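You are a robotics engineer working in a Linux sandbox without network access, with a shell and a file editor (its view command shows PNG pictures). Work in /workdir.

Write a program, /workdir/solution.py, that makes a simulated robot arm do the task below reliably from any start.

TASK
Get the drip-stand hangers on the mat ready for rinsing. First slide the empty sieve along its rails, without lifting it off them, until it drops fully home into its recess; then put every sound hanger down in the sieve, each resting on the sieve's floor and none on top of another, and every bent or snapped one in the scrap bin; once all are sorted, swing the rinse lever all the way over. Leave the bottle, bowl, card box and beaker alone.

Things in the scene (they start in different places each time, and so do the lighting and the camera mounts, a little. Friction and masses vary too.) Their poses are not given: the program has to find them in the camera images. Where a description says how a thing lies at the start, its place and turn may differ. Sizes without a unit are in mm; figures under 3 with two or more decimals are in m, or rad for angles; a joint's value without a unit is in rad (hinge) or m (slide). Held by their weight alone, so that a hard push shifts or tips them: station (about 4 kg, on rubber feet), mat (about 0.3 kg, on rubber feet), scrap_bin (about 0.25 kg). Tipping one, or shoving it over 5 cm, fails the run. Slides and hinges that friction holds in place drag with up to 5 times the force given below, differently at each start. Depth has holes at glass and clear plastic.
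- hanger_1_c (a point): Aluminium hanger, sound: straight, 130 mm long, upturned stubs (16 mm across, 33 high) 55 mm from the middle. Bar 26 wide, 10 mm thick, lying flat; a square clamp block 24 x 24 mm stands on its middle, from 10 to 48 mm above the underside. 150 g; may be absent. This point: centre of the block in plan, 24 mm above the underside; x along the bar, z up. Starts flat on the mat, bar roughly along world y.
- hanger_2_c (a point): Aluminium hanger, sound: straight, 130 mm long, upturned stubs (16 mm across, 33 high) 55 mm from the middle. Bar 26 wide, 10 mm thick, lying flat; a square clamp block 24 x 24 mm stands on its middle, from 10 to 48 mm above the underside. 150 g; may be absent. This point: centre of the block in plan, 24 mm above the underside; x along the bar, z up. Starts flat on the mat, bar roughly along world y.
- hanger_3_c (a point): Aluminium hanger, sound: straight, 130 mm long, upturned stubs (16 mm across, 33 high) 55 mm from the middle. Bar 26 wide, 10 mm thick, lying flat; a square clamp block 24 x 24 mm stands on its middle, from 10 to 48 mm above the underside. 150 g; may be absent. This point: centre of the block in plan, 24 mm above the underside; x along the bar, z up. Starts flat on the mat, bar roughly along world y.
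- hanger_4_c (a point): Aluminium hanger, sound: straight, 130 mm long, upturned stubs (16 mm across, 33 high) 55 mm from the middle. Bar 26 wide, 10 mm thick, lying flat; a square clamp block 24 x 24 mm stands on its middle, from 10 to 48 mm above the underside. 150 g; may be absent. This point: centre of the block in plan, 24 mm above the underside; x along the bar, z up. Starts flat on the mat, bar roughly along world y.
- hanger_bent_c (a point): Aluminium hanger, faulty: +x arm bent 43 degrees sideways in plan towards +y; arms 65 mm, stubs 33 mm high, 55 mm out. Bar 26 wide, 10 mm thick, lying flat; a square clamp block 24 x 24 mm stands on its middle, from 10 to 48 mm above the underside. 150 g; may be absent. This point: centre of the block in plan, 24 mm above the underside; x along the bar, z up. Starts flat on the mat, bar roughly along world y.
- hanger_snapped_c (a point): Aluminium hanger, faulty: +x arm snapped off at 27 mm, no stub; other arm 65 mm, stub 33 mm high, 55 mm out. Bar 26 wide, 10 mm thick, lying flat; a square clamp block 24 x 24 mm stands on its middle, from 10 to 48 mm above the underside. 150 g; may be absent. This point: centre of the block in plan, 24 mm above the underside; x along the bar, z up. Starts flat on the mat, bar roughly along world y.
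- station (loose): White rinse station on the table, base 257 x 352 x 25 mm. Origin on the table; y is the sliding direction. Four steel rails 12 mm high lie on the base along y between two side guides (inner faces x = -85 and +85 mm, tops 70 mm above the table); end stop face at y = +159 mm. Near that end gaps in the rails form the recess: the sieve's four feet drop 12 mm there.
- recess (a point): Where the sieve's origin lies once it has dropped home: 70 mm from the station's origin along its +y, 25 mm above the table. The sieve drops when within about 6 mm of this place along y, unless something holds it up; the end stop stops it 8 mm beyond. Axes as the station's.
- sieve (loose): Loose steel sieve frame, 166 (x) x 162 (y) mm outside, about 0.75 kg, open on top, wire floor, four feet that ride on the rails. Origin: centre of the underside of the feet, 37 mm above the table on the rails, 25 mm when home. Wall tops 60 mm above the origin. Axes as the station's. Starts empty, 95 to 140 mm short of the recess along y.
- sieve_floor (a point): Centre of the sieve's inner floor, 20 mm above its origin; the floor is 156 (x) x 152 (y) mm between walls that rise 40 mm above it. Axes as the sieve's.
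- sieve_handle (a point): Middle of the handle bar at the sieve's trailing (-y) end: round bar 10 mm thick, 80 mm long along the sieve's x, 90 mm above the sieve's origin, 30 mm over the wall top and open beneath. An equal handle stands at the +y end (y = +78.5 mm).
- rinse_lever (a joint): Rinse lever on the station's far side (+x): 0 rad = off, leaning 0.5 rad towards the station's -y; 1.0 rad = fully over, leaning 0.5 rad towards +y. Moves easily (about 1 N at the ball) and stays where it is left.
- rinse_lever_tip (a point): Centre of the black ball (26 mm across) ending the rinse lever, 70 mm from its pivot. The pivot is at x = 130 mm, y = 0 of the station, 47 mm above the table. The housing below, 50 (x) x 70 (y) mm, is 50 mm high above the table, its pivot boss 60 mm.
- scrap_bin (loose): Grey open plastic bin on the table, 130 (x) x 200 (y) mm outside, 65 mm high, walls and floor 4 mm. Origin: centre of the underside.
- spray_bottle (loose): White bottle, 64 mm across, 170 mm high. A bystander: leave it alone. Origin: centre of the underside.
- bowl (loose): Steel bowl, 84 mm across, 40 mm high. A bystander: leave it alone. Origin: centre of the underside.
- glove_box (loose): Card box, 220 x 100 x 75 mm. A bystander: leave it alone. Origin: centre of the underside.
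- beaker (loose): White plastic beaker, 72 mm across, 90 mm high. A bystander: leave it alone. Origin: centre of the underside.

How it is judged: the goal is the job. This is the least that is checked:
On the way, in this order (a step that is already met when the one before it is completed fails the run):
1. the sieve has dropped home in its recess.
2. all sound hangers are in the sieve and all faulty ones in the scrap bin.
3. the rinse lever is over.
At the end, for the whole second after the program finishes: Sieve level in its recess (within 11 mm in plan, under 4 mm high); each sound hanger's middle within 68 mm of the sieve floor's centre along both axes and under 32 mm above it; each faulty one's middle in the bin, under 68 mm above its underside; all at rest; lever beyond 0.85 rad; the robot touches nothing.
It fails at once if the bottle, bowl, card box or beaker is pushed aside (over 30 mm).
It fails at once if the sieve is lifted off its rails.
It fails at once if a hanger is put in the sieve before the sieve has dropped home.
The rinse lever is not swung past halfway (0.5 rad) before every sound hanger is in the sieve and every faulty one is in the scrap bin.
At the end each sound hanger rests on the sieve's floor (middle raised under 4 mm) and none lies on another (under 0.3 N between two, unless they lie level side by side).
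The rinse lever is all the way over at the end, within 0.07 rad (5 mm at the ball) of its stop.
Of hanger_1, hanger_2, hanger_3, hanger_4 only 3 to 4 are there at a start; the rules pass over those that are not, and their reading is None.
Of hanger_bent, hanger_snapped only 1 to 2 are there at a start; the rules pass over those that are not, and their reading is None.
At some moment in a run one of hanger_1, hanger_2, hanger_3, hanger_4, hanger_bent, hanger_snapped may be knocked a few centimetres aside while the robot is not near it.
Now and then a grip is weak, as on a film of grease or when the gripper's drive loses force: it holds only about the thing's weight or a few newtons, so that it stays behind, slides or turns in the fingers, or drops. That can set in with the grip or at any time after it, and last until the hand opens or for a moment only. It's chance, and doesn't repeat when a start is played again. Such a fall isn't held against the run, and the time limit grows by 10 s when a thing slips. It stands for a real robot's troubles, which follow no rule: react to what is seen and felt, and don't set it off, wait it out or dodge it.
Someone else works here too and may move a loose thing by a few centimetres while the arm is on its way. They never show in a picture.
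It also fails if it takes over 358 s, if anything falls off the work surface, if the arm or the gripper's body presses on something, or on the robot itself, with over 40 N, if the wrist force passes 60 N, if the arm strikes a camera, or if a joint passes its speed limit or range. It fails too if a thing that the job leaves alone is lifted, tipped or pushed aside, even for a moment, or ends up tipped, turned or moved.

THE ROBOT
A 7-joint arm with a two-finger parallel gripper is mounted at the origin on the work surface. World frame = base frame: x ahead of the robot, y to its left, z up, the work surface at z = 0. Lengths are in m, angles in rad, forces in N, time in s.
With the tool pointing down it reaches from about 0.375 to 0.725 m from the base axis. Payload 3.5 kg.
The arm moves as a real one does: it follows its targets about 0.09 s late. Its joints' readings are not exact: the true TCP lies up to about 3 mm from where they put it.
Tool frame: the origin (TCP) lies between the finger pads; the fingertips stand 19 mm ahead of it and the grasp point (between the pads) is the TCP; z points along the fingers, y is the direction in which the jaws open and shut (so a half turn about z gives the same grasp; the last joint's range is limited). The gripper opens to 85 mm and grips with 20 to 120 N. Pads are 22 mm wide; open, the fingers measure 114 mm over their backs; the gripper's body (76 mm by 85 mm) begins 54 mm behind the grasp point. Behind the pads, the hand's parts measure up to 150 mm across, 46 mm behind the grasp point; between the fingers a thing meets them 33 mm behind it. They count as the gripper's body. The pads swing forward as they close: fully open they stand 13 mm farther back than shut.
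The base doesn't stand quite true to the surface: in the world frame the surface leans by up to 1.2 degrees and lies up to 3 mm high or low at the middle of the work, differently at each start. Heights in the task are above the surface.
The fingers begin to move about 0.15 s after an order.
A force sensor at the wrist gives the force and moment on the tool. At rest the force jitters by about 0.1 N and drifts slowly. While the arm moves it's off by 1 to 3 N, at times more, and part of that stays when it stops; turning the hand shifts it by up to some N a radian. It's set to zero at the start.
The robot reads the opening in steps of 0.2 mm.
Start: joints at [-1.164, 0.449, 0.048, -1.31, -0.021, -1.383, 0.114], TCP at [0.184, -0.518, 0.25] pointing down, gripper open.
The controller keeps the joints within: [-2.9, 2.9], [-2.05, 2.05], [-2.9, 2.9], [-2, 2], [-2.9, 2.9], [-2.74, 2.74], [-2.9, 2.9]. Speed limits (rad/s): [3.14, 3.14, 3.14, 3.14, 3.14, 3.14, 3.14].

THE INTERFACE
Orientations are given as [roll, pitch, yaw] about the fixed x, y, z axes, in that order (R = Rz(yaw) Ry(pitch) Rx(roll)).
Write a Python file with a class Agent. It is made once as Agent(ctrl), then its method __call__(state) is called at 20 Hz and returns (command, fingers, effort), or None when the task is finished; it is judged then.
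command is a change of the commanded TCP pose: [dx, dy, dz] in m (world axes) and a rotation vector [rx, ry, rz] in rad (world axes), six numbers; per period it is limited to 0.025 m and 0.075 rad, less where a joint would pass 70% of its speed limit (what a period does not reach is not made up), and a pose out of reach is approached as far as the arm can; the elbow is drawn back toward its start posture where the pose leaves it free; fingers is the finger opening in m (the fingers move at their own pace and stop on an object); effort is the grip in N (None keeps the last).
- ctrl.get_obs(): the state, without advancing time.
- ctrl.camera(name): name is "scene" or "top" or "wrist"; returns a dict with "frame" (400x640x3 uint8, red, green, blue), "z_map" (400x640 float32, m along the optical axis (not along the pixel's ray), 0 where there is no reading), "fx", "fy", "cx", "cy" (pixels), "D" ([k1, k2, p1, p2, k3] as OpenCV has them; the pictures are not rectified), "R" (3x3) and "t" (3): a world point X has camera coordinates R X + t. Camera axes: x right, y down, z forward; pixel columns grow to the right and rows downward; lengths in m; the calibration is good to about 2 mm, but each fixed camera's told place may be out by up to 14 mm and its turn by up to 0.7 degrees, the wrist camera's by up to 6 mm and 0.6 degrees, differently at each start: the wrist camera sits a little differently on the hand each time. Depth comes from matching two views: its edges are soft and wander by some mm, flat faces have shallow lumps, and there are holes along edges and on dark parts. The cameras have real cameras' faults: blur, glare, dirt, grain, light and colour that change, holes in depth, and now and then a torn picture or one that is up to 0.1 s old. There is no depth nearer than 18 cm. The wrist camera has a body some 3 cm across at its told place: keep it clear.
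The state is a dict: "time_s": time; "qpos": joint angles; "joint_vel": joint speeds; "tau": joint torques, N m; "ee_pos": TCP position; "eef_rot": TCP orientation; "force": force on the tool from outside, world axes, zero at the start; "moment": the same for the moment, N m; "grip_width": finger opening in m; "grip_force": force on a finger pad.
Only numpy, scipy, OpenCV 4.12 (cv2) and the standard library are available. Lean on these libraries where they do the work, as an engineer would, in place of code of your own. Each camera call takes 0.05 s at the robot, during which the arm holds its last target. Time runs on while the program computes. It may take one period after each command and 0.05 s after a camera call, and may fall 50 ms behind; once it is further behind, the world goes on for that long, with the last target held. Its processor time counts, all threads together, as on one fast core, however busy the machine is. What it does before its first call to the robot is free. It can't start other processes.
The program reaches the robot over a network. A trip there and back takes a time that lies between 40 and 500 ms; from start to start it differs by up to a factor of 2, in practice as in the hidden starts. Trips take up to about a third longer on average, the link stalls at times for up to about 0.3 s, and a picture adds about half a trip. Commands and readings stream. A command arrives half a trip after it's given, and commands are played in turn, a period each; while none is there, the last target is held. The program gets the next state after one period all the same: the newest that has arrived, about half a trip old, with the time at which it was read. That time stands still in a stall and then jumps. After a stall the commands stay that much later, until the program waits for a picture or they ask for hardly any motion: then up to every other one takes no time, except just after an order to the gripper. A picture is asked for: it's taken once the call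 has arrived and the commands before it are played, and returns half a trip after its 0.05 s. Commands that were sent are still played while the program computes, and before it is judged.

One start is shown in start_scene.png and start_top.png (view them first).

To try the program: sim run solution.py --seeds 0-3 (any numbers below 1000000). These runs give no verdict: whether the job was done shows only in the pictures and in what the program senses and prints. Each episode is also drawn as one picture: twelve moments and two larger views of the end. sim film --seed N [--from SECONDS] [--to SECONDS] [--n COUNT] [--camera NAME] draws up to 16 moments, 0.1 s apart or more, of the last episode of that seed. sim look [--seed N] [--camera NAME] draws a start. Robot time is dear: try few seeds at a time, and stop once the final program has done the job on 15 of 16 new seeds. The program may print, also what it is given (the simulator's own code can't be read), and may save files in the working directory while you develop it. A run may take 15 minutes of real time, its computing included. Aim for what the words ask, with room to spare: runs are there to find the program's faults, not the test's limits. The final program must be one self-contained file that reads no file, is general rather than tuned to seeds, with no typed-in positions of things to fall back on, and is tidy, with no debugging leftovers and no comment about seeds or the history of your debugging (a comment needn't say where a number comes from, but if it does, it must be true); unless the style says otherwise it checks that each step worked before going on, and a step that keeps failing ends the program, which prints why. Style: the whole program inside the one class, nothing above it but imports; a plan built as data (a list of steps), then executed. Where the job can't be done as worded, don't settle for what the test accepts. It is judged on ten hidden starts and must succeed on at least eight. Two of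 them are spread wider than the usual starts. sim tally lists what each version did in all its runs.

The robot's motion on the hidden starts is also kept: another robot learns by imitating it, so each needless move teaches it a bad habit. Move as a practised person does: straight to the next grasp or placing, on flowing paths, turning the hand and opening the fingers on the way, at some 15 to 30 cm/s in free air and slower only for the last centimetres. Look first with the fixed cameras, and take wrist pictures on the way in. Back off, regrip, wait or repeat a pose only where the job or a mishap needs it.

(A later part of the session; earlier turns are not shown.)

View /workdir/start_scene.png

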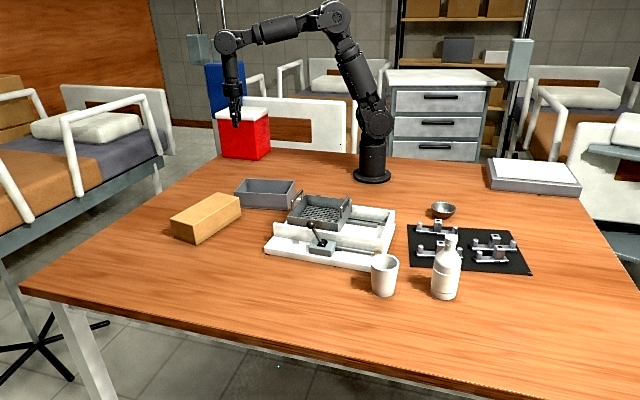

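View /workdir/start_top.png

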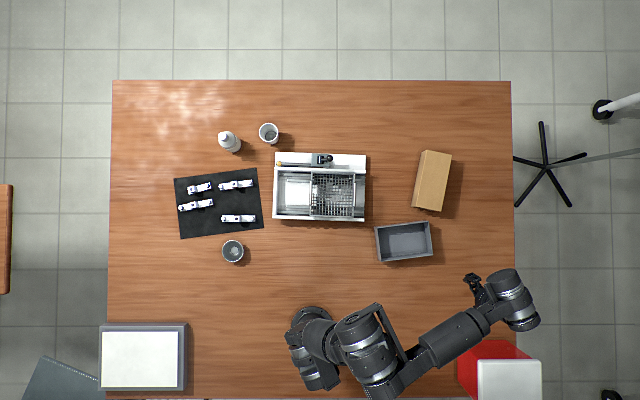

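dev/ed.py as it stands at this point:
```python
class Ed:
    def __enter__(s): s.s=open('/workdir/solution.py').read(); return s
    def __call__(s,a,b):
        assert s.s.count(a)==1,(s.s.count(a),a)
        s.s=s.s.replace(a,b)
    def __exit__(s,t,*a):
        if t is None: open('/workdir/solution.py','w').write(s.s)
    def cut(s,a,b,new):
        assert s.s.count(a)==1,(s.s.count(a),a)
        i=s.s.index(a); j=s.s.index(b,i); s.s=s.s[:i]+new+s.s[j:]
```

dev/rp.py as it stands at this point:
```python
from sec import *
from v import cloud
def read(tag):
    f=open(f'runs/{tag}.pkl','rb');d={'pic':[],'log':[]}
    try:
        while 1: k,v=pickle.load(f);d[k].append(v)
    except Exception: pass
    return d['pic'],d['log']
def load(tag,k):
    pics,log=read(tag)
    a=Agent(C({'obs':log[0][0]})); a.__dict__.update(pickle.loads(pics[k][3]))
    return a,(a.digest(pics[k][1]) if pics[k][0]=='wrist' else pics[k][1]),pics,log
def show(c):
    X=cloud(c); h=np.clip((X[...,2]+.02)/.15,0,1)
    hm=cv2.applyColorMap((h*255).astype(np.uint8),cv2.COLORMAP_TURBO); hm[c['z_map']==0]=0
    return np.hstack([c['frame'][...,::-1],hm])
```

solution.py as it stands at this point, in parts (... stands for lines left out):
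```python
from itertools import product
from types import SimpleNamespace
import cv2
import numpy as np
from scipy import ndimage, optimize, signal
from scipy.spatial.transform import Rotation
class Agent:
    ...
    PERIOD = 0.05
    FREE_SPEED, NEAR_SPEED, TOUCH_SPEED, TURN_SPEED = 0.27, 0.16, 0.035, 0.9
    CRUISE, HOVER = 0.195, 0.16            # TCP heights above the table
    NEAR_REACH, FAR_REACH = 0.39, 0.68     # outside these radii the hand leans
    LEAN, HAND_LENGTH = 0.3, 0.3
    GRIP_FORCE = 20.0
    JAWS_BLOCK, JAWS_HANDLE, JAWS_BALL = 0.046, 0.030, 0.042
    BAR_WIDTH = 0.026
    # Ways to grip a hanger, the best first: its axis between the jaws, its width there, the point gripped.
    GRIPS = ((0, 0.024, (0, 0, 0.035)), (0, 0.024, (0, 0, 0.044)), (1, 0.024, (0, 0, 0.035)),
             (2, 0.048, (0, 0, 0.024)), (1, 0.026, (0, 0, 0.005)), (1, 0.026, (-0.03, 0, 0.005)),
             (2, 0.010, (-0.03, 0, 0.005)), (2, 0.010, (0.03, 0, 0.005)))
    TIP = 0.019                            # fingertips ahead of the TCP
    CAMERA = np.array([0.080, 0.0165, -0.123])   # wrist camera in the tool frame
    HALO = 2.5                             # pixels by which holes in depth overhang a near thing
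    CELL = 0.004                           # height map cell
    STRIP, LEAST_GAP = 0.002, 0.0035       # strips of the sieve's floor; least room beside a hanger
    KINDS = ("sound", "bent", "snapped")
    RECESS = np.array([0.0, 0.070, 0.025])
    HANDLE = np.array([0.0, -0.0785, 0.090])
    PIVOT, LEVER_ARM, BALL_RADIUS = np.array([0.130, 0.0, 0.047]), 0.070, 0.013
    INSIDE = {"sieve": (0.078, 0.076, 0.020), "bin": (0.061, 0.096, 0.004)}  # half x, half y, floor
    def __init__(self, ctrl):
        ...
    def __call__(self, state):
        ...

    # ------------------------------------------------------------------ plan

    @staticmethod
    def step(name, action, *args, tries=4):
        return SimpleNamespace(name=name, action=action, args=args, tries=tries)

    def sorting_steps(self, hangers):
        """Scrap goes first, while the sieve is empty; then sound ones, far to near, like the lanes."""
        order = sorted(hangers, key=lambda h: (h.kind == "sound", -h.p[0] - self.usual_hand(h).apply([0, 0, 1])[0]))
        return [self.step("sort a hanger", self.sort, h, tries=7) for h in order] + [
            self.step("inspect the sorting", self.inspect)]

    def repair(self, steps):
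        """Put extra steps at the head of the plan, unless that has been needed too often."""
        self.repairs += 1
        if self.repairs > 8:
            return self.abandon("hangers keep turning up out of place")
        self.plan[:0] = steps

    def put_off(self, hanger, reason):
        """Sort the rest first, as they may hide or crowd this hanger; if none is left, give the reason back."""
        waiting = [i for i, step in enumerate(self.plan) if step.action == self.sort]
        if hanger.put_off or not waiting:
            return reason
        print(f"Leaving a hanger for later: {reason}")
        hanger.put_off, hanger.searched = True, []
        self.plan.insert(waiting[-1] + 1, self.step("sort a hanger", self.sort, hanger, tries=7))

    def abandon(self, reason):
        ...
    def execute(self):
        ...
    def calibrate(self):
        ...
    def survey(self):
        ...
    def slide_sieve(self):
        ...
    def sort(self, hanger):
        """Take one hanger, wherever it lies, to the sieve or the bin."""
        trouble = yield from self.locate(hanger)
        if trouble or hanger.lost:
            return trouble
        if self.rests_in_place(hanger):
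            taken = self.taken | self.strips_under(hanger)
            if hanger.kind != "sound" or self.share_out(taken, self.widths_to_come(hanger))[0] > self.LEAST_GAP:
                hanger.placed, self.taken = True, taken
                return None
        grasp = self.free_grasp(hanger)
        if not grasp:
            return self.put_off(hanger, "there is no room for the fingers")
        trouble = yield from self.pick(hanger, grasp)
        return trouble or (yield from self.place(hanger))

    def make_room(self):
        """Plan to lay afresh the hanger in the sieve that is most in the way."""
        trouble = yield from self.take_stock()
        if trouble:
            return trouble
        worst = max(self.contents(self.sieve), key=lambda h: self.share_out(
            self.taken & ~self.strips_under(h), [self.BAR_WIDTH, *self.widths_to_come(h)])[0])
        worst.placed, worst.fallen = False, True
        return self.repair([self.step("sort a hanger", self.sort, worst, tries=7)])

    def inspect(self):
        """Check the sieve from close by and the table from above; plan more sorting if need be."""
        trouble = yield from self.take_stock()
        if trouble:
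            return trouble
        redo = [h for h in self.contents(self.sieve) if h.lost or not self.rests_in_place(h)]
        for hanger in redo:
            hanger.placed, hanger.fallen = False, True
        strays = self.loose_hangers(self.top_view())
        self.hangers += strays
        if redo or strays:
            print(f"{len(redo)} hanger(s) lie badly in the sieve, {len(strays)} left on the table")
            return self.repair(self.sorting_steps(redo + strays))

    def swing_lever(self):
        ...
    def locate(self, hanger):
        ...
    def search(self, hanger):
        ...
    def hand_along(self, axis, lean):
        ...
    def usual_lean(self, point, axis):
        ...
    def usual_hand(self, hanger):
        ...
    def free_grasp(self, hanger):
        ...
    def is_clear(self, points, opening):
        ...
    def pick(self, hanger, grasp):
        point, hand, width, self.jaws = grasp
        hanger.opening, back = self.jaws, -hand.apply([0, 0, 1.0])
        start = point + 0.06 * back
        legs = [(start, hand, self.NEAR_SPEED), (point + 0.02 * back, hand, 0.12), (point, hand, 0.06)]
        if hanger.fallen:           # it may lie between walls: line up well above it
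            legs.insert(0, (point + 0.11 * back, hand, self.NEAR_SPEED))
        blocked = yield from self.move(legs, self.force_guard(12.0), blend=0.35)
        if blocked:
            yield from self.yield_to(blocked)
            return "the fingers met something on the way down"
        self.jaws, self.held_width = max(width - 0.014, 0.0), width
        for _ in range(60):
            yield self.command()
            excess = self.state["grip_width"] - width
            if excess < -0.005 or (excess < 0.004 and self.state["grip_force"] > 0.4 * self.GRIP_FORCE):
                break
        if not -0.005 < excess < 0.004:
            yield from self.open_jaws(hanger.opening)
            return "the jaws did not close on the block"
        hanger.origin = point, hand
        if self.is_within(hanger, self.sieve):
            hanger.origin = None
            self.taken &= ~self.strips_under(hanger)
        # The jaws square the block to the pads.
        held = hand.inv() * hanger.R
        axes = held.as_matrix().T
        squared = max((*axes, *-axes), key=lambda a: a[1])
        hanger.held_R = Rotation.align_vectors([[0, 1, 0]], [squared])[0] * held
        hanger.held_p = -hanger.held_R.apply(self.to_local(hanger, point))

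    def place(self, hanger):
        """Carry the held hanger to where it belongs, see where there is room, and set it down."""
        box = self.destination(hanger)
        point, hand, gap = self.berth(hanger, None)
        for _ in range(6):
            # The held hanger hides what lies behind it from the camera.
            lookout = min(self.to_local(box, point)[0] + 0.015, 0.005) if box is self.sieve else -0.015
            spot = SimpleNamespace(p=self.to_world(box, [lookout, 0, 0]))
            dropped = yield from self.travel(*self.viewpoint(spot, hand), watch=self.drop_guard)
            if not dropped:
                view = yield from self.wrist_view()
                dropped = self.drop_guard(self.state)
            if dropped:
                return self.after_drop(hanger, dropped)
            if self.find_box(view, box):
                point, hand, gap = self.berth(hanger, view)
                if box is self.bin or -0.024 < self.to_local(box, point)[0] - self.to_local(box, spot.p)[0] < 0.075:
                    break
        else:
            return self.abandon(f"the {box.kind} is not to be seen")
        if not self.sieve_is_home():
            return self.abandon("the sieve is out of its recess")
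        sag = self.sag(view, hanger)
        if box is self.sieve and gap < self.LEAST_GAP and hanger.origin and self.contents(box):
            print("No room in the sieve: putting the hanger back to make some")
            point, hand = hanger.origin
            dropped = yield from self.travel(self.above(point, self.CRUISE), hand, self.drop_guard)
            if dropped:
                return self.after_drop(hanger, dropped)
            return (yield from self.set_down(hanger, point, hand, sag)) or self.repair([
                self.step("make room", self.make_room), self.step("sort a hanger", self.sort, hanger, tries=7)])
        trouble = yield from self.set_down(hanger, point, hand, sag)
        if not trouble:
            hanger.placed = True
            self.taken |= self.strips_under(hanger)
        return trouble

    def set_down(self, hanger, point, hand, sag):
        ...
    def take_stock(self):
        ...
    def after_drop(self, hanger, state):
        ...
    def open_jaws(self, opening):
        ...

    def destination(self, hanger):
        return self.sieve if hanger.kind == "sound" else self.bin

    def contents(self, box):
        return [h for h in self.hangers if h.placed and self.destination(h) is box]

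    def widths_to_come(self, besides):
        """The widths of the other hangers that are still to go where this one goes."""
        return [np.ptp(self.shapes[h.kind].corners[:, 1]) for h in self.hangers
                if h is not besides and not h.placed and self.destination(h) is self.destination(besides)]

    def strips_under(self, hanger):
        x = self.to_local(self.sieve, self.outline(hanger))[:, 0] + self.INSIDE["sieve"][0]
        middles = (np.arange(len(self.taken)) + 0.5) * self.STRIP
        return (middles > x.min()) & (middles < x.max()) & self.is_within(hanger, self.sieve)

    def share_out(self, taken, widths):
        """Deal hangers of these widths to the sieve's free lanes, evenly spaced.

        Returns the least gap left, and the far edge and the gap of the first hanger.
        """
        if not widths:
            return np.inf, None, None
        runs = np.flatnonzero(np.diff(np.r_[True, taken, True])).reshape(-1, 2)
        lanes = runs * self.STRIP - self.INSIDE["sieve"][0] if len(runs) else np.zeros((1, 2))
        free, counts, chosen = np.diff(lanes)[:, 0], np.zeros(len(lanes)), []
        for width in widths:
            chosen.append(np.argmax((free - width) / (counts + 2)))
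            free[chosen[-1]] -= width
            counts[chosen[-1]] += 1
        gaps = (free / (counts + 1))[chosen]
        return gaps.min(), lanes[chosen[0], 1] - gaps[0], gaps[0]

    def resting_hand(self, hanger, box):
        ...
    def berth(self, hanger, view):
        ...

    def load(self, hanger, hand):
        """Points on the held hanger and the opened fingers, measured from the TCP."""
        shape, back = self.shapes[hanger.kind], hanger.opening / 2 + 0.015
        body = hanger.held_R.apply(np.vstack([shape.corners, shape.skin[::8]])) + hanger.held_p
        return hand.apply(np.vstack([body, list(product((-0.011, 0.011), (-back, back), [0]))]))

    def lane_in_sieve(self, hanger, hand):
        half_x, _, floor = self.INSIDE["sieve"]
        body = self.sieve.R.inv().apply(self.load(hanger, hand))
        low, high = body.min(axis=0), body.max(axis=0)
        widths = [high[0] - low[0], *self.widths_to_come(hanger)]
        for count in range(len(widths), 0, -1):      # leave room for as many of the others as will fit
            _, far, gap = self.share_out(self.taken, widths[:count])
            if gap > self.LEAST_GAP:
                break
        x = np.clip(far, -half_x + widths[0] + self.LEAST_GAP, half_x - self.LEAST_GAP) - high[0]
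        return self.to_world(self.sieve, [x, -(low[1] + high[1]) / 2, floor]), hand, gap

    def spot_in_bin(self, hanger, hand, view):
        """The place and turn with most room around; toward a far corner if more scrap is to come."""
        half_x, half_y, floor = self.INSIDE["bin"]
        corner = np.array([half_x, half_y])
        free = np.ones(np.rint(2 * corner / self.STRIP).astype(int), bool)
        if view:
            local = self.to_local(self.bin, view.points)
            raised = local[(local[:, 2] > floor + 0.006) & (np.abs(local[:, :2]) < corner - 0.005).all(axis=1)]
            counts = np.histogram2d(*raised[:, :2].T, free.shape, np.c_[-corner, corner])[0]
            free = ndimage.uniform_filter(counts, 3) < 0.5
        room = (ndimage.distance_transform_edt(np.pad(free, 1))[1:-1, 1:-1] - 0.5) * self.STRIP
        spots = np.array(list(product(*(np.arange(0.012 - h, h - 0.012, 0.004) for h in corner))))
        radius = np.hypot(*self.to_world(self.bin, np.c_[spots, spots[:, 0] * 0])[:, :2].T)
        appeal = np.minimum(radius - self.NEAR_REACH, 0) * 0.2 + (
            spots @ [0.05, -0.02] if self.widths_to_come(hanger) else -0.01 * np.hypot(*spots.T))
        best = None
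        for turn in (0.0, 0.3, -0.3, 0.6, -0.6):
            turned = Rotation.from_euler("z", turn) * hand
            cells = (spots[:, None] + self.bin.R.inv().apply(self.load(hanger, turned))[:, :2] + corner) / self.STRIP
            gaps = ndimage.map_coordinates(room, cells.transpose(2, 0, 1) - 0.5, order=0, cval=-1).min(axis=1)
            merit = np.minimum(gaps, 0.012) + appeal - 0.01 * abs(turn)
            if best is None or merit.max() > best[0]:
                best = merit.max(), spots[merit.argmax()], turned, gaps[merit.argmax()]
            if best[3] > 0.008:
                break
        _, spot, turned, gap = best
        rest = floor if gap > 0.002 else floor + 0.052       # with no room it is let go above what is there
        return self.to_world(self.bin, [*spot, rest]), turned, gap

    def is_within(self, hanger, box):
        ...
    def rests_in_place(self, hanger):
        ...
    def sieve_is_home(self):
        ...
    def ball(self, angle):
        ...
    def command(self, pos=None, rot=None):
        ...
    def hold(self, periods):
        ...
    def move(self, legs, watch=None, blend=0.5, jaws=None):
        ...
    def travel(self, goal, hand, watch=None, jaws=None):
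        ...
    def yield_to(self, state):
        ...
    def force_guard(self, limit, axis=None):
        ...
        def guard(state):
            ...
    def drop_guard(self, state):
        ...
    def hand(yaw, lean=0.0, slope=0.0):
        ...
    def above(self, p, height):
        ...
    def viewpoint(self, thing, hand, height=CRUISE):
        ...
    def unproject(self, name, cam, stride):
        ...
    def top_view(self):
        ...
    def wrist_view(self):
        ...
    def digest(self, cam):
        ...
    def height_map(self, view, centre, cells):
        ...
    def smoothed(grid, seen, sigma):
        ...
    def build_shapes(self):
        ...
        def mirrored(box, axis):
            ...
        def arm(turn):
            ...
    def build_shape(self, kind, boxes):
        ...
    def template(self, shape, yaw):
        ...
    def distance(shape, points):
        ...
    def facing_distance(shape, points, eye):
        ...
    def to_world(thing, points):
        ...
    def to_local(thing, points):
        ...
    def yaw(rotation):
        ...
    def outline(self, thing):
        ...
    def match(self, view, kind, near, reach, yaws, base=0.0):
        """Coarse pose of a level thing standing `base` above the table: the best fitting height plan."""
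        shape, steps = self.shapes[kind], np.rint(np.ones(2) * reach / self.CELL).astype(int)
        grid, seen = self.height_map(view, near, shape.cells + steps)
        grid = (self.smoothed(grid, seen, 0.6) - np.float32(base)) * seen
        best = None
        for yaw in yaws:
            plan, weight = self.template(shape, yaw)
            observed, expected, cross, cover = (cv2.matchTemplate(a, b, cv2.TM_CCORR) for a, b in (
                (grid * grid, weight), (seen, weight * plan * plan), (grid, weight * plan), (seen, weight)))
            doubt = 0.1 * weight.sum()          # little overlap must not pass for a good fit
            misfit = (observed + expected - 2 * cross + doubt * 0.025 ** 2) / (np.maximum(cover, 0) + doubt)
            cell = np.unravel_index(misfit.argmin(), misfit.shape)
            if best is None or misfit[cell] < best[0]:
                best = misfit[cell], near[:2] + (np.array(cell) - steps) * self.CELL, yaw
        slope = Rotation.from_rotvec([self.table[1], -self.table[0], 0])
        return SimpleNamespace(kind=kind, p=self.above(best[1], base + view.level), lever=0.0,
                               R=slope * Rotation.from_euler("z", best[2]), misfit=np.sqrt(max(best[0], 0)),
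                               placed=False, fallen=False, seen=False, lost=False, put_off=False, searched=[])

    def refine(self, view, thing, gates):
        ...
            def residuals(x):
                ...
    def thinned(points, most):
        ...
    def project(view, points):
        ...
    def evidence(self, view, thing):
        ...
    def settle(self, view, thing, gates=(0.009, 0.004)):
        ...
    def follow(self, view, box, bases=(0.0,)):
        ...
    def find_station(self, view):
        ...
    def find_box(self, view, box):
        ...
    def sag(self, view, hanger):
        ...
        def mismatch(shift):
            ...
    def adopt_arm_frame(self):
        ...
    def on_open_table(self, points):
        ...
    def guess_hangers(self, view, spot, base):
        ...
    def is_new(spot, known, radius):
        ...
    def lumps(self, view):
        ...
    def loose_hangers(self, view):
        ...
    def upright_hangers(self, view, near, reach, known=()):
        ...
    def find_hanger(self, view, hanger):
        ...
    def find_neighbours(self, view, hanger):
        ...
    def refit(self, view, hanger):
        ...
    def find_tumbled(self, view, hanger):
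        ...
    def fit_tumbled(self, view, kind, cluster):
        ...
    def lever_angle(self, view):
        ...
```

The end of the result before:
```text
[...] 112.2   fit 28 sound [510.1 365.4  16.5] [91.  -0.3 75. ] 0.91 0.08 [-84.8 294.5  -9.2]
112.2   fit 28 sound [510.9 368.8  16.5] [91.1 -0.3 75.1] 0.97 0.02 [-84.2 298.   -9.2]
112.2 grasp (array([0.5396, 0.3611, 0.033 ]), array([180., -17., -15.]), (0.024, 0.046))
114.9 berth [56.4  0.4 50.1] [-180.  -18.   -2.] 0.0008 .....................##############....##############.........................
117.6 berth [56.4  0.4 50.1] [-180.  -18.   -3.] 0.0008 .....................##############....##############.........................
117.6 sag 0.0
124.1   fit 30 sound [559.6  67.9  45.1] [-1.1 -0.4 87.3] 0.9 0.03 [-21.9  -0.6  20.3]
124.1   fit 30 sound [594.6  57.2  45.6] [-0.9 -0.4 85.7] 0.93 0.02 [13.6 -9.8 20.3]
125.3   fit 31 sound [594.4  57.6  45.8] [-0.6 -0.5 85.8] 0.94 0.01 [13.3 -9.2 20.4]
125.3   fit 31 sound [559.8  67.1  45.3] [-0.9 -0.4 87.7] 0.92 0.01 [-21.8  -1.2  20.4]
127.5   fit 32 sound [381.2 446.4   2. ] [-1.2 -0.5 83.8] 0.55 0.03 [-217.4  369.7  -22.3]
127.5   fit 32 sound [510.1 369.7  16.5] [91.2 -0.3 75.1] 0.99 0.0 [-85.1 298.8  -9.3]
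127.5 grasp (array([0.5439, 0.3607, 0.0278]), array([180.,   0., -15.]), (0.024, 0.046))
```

```bash
cd /workdir/dev && python3 - <<'E'
from ed import Ed
with Ed() as rep:
    rep("""    BAR_WIDTH = 0.026
""","""    BAR_WIDTH, BLOCK_HEIGHT = 0.026, 0.048
""")
    rep.cut("""    def make_room(self):""","""    def inspect(self):""",'''    def make_room(self):
        """Plan to lay afresh the one hanger that is in the way, or else to close up the row from the far wall."""
        trouble = yield from self.take_stock()
        if trouble or not self.movable() or self.share_out(self.taken, self.widths_to_come())[0] > self.LEAST_GAP:
            return trouble

        def gap_after_moving(hanger):
            return self.share_out(self.taken & ~self.strips_under(hanger),
                                  [self.width(hanger), *self.widths_to_come()])[0]
        hanger = max(self.movable(), key=gap_after_moving)
        if gap_after_moving(hanger) < self.LEAST_GAP + self.STRIP / 2:
            hanger = max(self.movable(), key=lambda h: self.to_local(self.sieve, h.p)[0])
            hanger.closed_up = True
        hanger.placed, hanger.fallen = False, True
        return self.repair([self.sorting_step(hanger)] + [self.step("make room", self.make_room)] * hanger.closed_up)

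''')
    rep('''        return [self.step("sort a hanger", self.sort, h, tries=7) for h in order] + [
            self.step("inspect the sorting", self.inspect)]''','''        return [*map(self.sorting_step, order), self.step("inspect the sorting", self.inspect)]''')
    rep("""    def sorting_steps(""",'''    def sorting_step(self, hanger):
        return self.step("sort a hanger", self.sort, hanger, tries=7)

    def sorting_steps(''')
    rep("""self.step("sort a hanger", self.sort, hanger, tries=7))

    def abandon""","""self.sorting_step(hanger))

    def abandon""")
    rep("""hanger.origin and self.contents(box):""","""hanger.origin and self.movable():""")
    rep("""self.repair([
                self.step("make room", self.make_room), self.step("sort a hanger", self.sort, hanger, tries=7)])""",
    """self.repair(
                [self.step("make room", self.make_room), self.sorting_step(hanger)])""")
    rep.cut("""    def widths_to_come(""","""    def strips_under""",'''    def movable(self):
        return [h for h in self.contents(self.sieve) if not h.closed_up]

    def width(self, hanger):
        """The width of floor that a sound hanger takes up: more if it has fallen on its side."""
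        return self.BAR_WIDTH if abs(hanger.R.apply([0, 0, 1])[2]) > 0.7 else self.BLOCK_HEIGHT

    def widths_to_come(self, besides=None):
        """The widths of the other sound hangers that are still to be placed, the widest first."""
        return sorted((self.width(h) for h in self.hangers
                       if h is not besides and h.kind == "sound" and not h.placed), reverse=True)

''')
    rep("""    def share_out(self, taken, widths):""",'''    def lanes(self, taken):
        """The near and far edges of each run of free strips."""
        runs = np.flatnonzero(np.diff(np.r_[True, taken, True])).reshape(-1, 2)
        return runs * self.STRIP - self.INSIDE["sieve"][0] if len(runs) else np.zeros((1, 2))

    def share_out(self, taken, widths):''')
    rep("""        runs = np.flatnonzero(np.diff(np.r_[True, taken, True])).reshape(-1, 2)
        lanes = runs * self.STRIP - self.INSIDE["sieve"][0] if len(runs) else np.zeros((1, 2))
""","""        lanes = self.lanes(taken)
""")
    rep("""                break
        x = np.clip(far,""","""                break
        for near_edge, far_edge in self.lanes(self.taken):
            if hanger.closed_up and far_edge - near_edge > widths[0] + 2 * self.LEAST_GAP:
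                far = far_edge - self.LEAST_GAP
        x = np.clip(far,""")
    rep("""        appeal = np.minimum(radius - self.NEAR_REACH, 0) * 0.2 + (
            spots @ [0.05, -0.02] if self.widths_to_come(hanger) else -0.01 * np.hypot(*spots.T))""",
"""        more = any(h is not hanger and h.kind != "sound" and not h.placed for h in self.hangers)
        appeal = np.minimum(radius - self.NEAR_REACH, 0) * 0.2 + (
            spots @ [0.05, -0.02] if more else -0.01 * np.hypot(*spots.T))""")
    rep("""        grasp = self.free_grasp(hanger)
        if not grasp:""","""        elif hanger.kind == "sound" and not self.is_within(hanger, self.sieve) and self.movable() \\
                and self.share_out(self.taken, [self.width(hanger)])[0] < self.LEAST_GAP:
            print("No room in the sieve: making some")
            return self.repair([self.step("make room", self.make_room), self.sorting_step(hanger)])
        grasp = self.free_grasp(hanger)
        if not grasp:""")
    rep("""placed=False, fallen=False, seen=False, lost=False, put_off=False, searched=[])""",
        """placed=False, fallen=False, seen=False, lost=False, searched=[],
                               put_off=False, closed_up=False)""")
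    rep("if self.repairs > 8:","if self.repairs > 10:")
E
grep -n -A22 "def sort(" ../solution.py; grep -n -A18 "def lane_in_sieve" ../solution.py;  awk 'length>120' ../solution.py
```

```text
199:    def sort(self, hanger):
200-        """Take one hanger, wherever it lies, to the sieve or the bin."""
201-        trouble = yield from self.locate(hanger)
202-        if trouble or hanger.lost:
203-            return trouble
204-        if self.rests_in_place(hanger):
205-            taken = self.taken | self.strips_under(hanger)
206-            if hanger.kind != "sound" or self.share_out(taken, self.widths_to_come(hanger))[0] > self.LEAST_GAP:
207-                hanger.placed, self.taken = True, taken
208-                return None
209-        elif hanger.kind == "sound" and not self.is_within(hanger, self.sieve) and self.movable() \
210-                and self.share_out(self.taken, [self.width(hanger)])[0] < self.LEAST_GAP:
211-            print("No room in the sieve: making some")
212-            return self.repair([self.step("make room", self.make_room), self.sorting_step(hanger)])
213-        grasp = self.free_grasp(hanger)
214-        if not grasp:
215-            return self.put_off(hanger, "there is no room for the fingers")
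216-        trouble = yield from self.pick(hanger, grasp)
217-        return trouble or (yield from self.place(hanger))
218-
219-    def make_room(self):
220-        """Plan to lay afresh the one hanger that is in the way, or else to close up the row from the far wall."""
221-        trouble = yield from self.take_stock()
585:    def lane_in_sieve(self, hanger, hand):
586-        half_x, _, floor = self.INSIDE["sieve"]
587-        body = self.sieve.R.inv().apply(self.load(hanger, hand))
588-        low, high = body.min(axis=0), body.max(axis=0)
589-        widths = [high[0] - low[0], *self.widths_to_come(hanger)]
590-        for count in range(len(widths), 0, -1):      # leave room for as many of the others as will fit
591-            _, far, gap = self.share_out(self.taken, widths[:count])
592-            if gap > self.LEAST_GAP:
593-                break
594-        for near_edge, far_edge in self.lanes(self.taken):
595-            if hanger.closed_up and far_edge - near_edge > widths[0] + 2 * self.LEAST_GAP:
596-                far = far_edge - self.LEAST_GAP
597-        x = np.clip(far, -half_x + widths[0] + self.LEAST_GAP, half_x - self.LEAST_GAP) - high[0]
598-        return self.to_world(self.sieve, [x, -(low[1] + high[1]) / 2, floor]), hand, gap
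599-
600-    def spot_in_bin(self, hanger, hand, view):
601-        """The place and turn with most room around; toward a far corner if more scrap is to come."""
602-        half_x, half_y, floor = self.INSIDE["bin"]
603-        corner = np.array([half_x, half_y])
```

```bash
cd /workdir/dev && python3 - <<'E'
from ed import Ed
with Ed() as rep:
    rep("""            return self.share_out(self.taken & ~self.strips_under(hanger),
                                  [self.width(hanger), *self.widths_to_come()])[0]""",
"""            return self.share_out(self.taken_without(hanger), [self.width(hanger), *self.widths_to_come()])[0]""")
    rep("""            hanger.origin = None
            self.taken &= ~self.strips_under(hanger)""","""            hanger.origin, self.taken = None, self.taken_without(hanger)""")
    rep("""    def lanes(self""","""    def taken_without(self, hanger):
        return ndimage.binary_opening(self.taken & ~self.strips_under(hanger), np.ones(3))

    def lanes(self""")
    rep("""            if hanger.closed_up and far_edge - near_edge > widths[0] + 2 * self.LEAST_GAP:
                far = far_edge - self.LEAST_GAP""","""            play = (far_edge - near_edge - widths[0]) / 2
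            if hanger.closed_up and play > self.LEAST_GAP:
                far = far_edge - min(play, 0.005)""")
E
cat > lanes.txt <<'E'

_A=Agent
class Agent(_A):
    """dev only: wastes the sieve's room to exercise make_room"""
    def lane_in_sieve(s,h,hand):
        p,hd,g=super().lane_in_sieve(h,hand)
        n=len(s.contents(s.sieve))
        if s.repairs==0 and n<3:
            l=s.to_local(s.sieve,p); l[0]=(.040,0,-.040)[n]; return s.to_world(s.sieve,l),hd,.01
        return p,hd,g
E
python3 mk.py lanes.txt; cp logged.py lanes.py; python3 mk.py drop.txt; cd ..; (sim run dev/lanes.py --seeds 27; sim run dev/logged.py --seeds 27,28,29)
```

```text
seed 27: ran (87.95 s, 2.46 s of it while the program computed)
  peaks (forces smoothed over 0.04 s; joint_speed as a share of its limit): {'wrist_N': 9.75, 'joint_speed': 0.23}; upsets: ['scrap_bin was moved 32 mm at 2.6 s']
  printed:
    tag 22034058_28
    No room in the sieve: making some
    lever 1.0110799236559718
    Sieve home, hangers sorted, lever over.
    ['so', 'so', 'be', 'so', 'so']
seed 27 drawn, picture: /workdir/pics/film_51_27.png
1 run
seed 27: ran (77.63 s, 4.04 s of it while the program computed)
  peaks (forces smoothed over 0.04 s; joint_speed as a share of its limit): {'wrist_N': 10.21, 'joint_speed': 0.37}; upsets: ['scrap_bin was moved 32 mm at 2.6 s']
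  printed:
    tag 22150579_85
    DROP at [ 0.395 -0.05   0.192] 16.9
    17.8 s, sort a hanger: it slipped from the fingers
    SAG 0.0057 35.9917
    DROP at [0.504 0.08  0.194] 46.2
    47.1 s, sort a hanger: it slipped from the fingers
    DROP at [0.463 0.181 0.186] 63.6
    64.5 s, sort a hanger: it slipped from the fingers
    Giving up: could not sort a hanger: the sieve is not to be seen
    ['so', 'so', 'be', 'so', 'so']
seed 28: ran (99.53 s, 4.67 s of it while the program computed)
  peaks (forces smoothed over 0.04 s; joint_speed as a share of its limit): {'wrist_N': 17.47, 'joint_speed': 0.3}; upsets: ['hanger_4 knocked at 26.9 s']
  printed:
    tag 22150578_34
    DROP at [0.448 0.012 0.195] 16.2
    17.0 s, sort a hanger: it slipped from the fingers
    21.6 s, sort a hanger: it stayed behind
    DROP at [ 0.377 -0.11   0.193] 38.3
    39.1 s, sort a hanger: it slipped from the fingers
    SAG 0.0291 47.8583
    DROP at [0.581 0.103 0.197] 58.5
    59.4 s, sort a hanger: it slipped from the fingers
    lever 0.9854484197848297
    Sieve home, hangers sorted, lever over.
    ['so', 'be', 'so', 'so', 'so', 'sn']
seed 29: ran (90.84 s, 4.08 s of it while the program computed)
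  peaks (forces smoothed over 0.04 s; joint_speed as a share of its limit): {'wrist_N': 14.24, 'joint_speed': 0.52}; upsets: ['hanger_4 knocked at 20.5 s']
  printed:
    tag 22150830_78
    DROP at [0.425 0.084 0.192] 17.3
    18.1 s, sort a hanger: it slipped from the fingers
    SAG 0.0063 37.4333
    DROP at [0.587 0.213 0.186] 46.5
    47.3 s, sort a hanger: it slipped from the fingers
    64.1 s, sort a hanger: it stayed behind
    lever 0.9938987550245086
    Sieve home, hangers sorted, lever over.
    ['be', 'so', 'so', 'sn', 'so']
seed 27 drawn, picture: /workdir/pics/film_54_27.png
seed 28 drawn, picture: /workdir/pics/film_54_28.png
seed 29 drawn, picture: /workdir/pics/film_54_29.png
3 run
```

View /workdir/pics/film_54_27.png

```bash
cd /workdir/dev && awk '$1>60' runs/22150579_85.txt | cut -c1-175 | head -60; grep "berth" runs/22034058_28.txt | cut -c1-170;  awk '$1>39 && $1<56' runs/22150578_34.txt | grep -v fit| cut -c1-175; python3 - <<'E'
from rp import *
pics,log=read('22150579_85')
ks=[i for i,p in enumerate(pics) if p[2]>64][:3]
im=[show(pics[k][1]) for k in ks]
pics,log=read('22150578_34')
im+=[show(p[1]) for p in pics if 46.5<p[2]<48]
cv2.imwrite('/tmp/a.png',np.vstack(im))
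E
```

View /tmp/a.png

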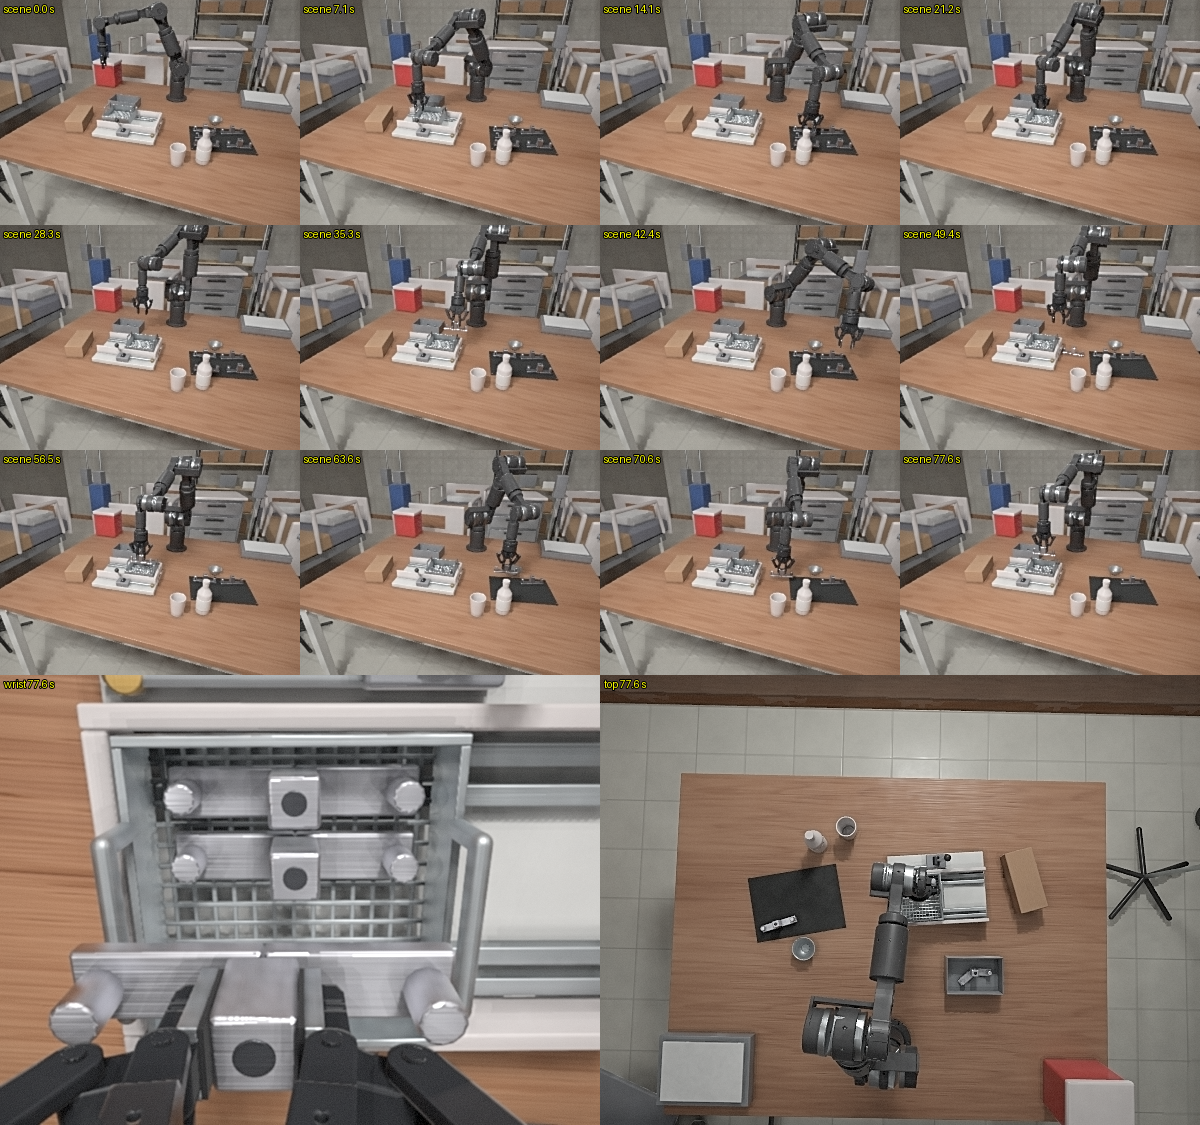

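```text
60.6   fit 13 sound [446.2 260.4   6.1] [ -0.9  -0.5 101. ] 0.91 0.02 [-53.4 361.5 -21.2]
60.6   fit 13 snapped [446.8 258.6   6.2] [  1.1   0.5 -78.6] 0.87 0.05 [-53.  359.7 -21.1]
60.6 grasp (array([0.4458, 0.26  , 0.0411]), array([180.,   0.,  11.]), (0.024, 0.046))
62.6 berth [-18.    0.7  55. ] [180.   1.   4.] 0.0099 .........................................#############.....#############......
66.1   fit 14 sound [538.1 -96.4  45.4] [ 0.5 -0.6 93.1] 0.33 0.0 [14.3 -0.3 21. ]
66.1   fit 14 sound [573.7 -94.5  45.8] [-0.2 -0.3 93.3] 0.25 0.01 [50.  -0.9 20.9]
66.1   fit 14 sound [485.8  80.4 194.5] [ -0.9  -0.5 101. ] 0.0 0.67 [-23.2 181.3 168.7]
66.1   fit 14 sound [478.7 132.3   3.9] [ -1.   -2.2 103. ] 0.86 0.05 [-29.9 231.4 -22.3]
66.1   fit 14 snapped [480.2 125.2   3.6] [  1.    2.  -77.1] 0.74 0.1 [-28.8 224.2 -22.5]
67.5   fit 15 sound [478.4 131.    3.9] [ -0.8  -2.5 103.5] 0.89 0.03 [-30.3 230.2 -22.3]
67.5 grasp (array([0.4782, 0.1294, 0.0389]), array([180.,   0.,  13.]), (0.024, 0.046))
69.8 berth [-18.    0.7  55. ] [180.   1.   4.] 0.0099 .........................................#############.....#############......
72.3   fit 16 sieve [525.2 -96.9  24.1] [ 0.6 -1.   4. ] 0.27 0.1 [ 1.1 -0.1 -0. ]
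72.3   fit 16 sieve [525.3 -96.9  24.1] [ 0.6 -1.   4. ] 0.26 0.12 [ 1.2 -0.1  0. ]
72.3   fit 16 sieve [521.9 -97.5  34.2] [ 0.6 -1.6  4.5] 0.04 0.37 [-2.1 -0.4 10.1]
72.3   fit 16 sieve [525.3 -96.9  24.1] [ 0.6 -1.   4. ] 0.26 0.12 [ 1.2 -0.1  0. ]
72.3   fit 16 sieve [521.9 -97.5  34.2] [ 0.6 -1.6  4.5] 0.04 0.37 [-2.1 -0.4 10.1]
72.3 station False [ 1.8 71.3 24.9]
73.0   fit 17 sieve [525.6 -96.8  24.1] [ 0.6 -1.1  4. ] 0.25 0.14 [ 1.5 -0.1 -0. ]
73.0   fit 17 sieve [525.5 -96.8  24.1] [ 0.6 -1.   4. ] 0.25 0.14 [ 1.4 -0.1 -0. ]
73.0   fit 17 sieve [521.9 -97.4  34.1] [ 0.7 -1.6  4.5] 0.04 0.36 [-2.  -0.3 10. ]
73.0   fit 17 sieve [525.5 -96.8  24.1] [ 0.6 -1.   4. ] 0.25 0.14 [ 1.4 -0.1 -0. ]
73.0   fit 17 sieve [521.9 -97.4  34.1] [ 0.7 -1.6  4.5] 0.04 0.36 [-2.  -0.3 10. ]
73.0 station False [ 1.8 71.3 24.9]
73.7   fit 18 sieve [525.4 -96.9  24.2] [ 0.6 -1.   4.1] 0.24 0.13 [ 1.3 -0.2  0.1]
73.7   fit 18 sieve [525.4 -96.8  24.1] [ 0.6 -1.   4. ] 0.26 0.12 [ 1.3 -0.1  0. ]
73.7   fit 18 sieve [521.8 -97.5  34.2] [ 0.7 -1.5  4.6] 0.04 0.36 [-2.2 -0.4 10.1]
73.7   fit 18 sieve [525.4 -96.8  24.1] [ 0.6 -1.   4. ] 0.26 0.12 [ 1.3 -0.1  0. ]
73.7   fit 18 sieve [521.8 -97.5  34.2] [ 0.7 -1.5  4.6] 0.04 0.36 [-2.2 -0.4 10.1]
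73.7 station False [ 1.8 71.3 24.9]
74.5   fit 19 sieve [525.5 -96.9  24.2] [ 0.6 -1.   4.1] 0.24 0.12 [ 1.4 -0.2  0.1]
74.5   fit 19 sieve [525.4 -96.9  24.1] [ 0.6 -1.   4. ] 0.26 0.12 [ 1.3 -0.2  0. ]
74.5   fit 19 sieve [521.5 -97.5  34.1] [ 0.7 -1.6  4.5] 0.04 0.34 [-2.5 -0.4 10.1]
74.5   fit 19 sieve [525.4 -96.9  24.1] [ 0.6 -1.   4. ] 0.26 0.12 [ 1.3 -0.2  0. ]
74.5   fit 19 sieve [521.5 -97.5  34.1] [ 0.7 -1.6  4.5] 0.04 0.34 [-2.5 -0.4 10.1]
74.5 station False [ 1.8 71.3 24.9]
75.3   fit 20 sieve [525.5 -96.8  24.2] [ 0.7 -0.9  4.1] 0.23 0.14 [ 1.4 -0.1  0.1]
75.3   fit 20 sieve [525.5 -96.8  24.1] [ 0.6 -1.   4. ] 0.24 0.12 [ 1.4 -0.1 -0. ]
75.3   fit 20 sieve [521.9 -97.4  34.1] [ 0.7 -1.7  4.5] 0.04 0.36 [-2.  -0.3 10. ]
75.3   fit 20 sieve [525.5 -96.8  24.1] [ 0.6 -1.   4. ] 0.24 0.12 [ 1.4 -0.1 -0. ]
75.3   fit 20 sieve [521.9 -97.4  34.1] [ 0.7 -1.7  4.5] 0.04 0.36 [-2.  -0.3 10. ]
75.3 station False [ 1.8 71.3 24.9]
76.0   fit 21 sieve [525.2 -96.8  24.2] [ 0.7 -0.8  4. ] 0.26 0.12 [ 1.1 -0.1  0.1]
76.0   fit 21 sieve [525.5 -96.8  24.2] [ 0.6 -1.   4. ] 0.25 0.12 [ 1.4 -0.1  0. ]
76.0   fit 21 sieve [522.8 -97.2  34.2] [ 0.7 -1.5  4.3] 0.04 0.36 [-1.1 -0.1 10.1]
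76.0   fit 21 sieve [525.5 -96.8  24.2] [ 0.6 -1.   4. ] 0.25 0.12 [ 1.4 -0.1  0. ]
76.0   fit 21 sieve [522.8 -97.2  34.2] [ 0.7 -1.5  4.3] 0.04 0.36 [-1.1 -0.1 10.1]
76.0 station False [ 1.8 71.3 24.9]
14.8 berth [ 7.4  0.1 39. ] [180.   1.  -0.] 0.013 ..............................................................................
18.8 berth [ 7.6  0.3 39. ] [180.   1.   1.] 0.013 ..............................................................................
27.1 berth [40.6  0.8 55. ] [180. -16.   4.] 0.01 ..............................................................................
30.1 berth [40.5  0.7 55. ] [180. -16.   4.] 0.01 ..............................................................................
38.3 berth [ 0.5  0.7 55. ] [180. -16.   4.] 0.01 .....................................................#############............
42.0 berth [ 0.5  0.7 55. ] [180. -16.   4.] 0.01 .....................................................#############............
49.1 berth [-39.5   0.7  55. ] [180.   1.   4.] 0.01 .................................#############.......#############............
52.1 berth [-39.4   0.6  55. ] [180.   1.   4.] 0.01 .................................#############.......#############............
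64.4 berth [-29.8   0.6  55. ] [180.   1.   4.] 0.0039 ................................##############.......#############............
66.1 berth [-30.1   0.7  55. ] [180.   1.   4.] 0.004 ................................##############.......#############............
73.5 berth [-60.    0.7  55. ] [180.   1.   4.] 0.0039 .................#############..##############.......#############............
77.2 berth [-59.7   0.7  55. ] [180.   1.   4.] 0.0039 .................##############.#############.......##############............
42.0 grasp (array([ 0.4308, -0.1984,  0.0239]), array([180.,   0., -54.]), (0.01, 0.02))
45.3 berth [-0.4 -4.  29. ] [-180.    1.  -84.] 0.013 ..............................................................................
47.9 berth [-24.7  -0.1  33. ] [-180.    1.  -84.] 0.009 ..............................................................................
47.9 sag 0.0291
54.4 grasp (array([0.4749, 0.4093, 0.0377]), array([180.,   0.,   2.]), (0.024, 0.046))
```

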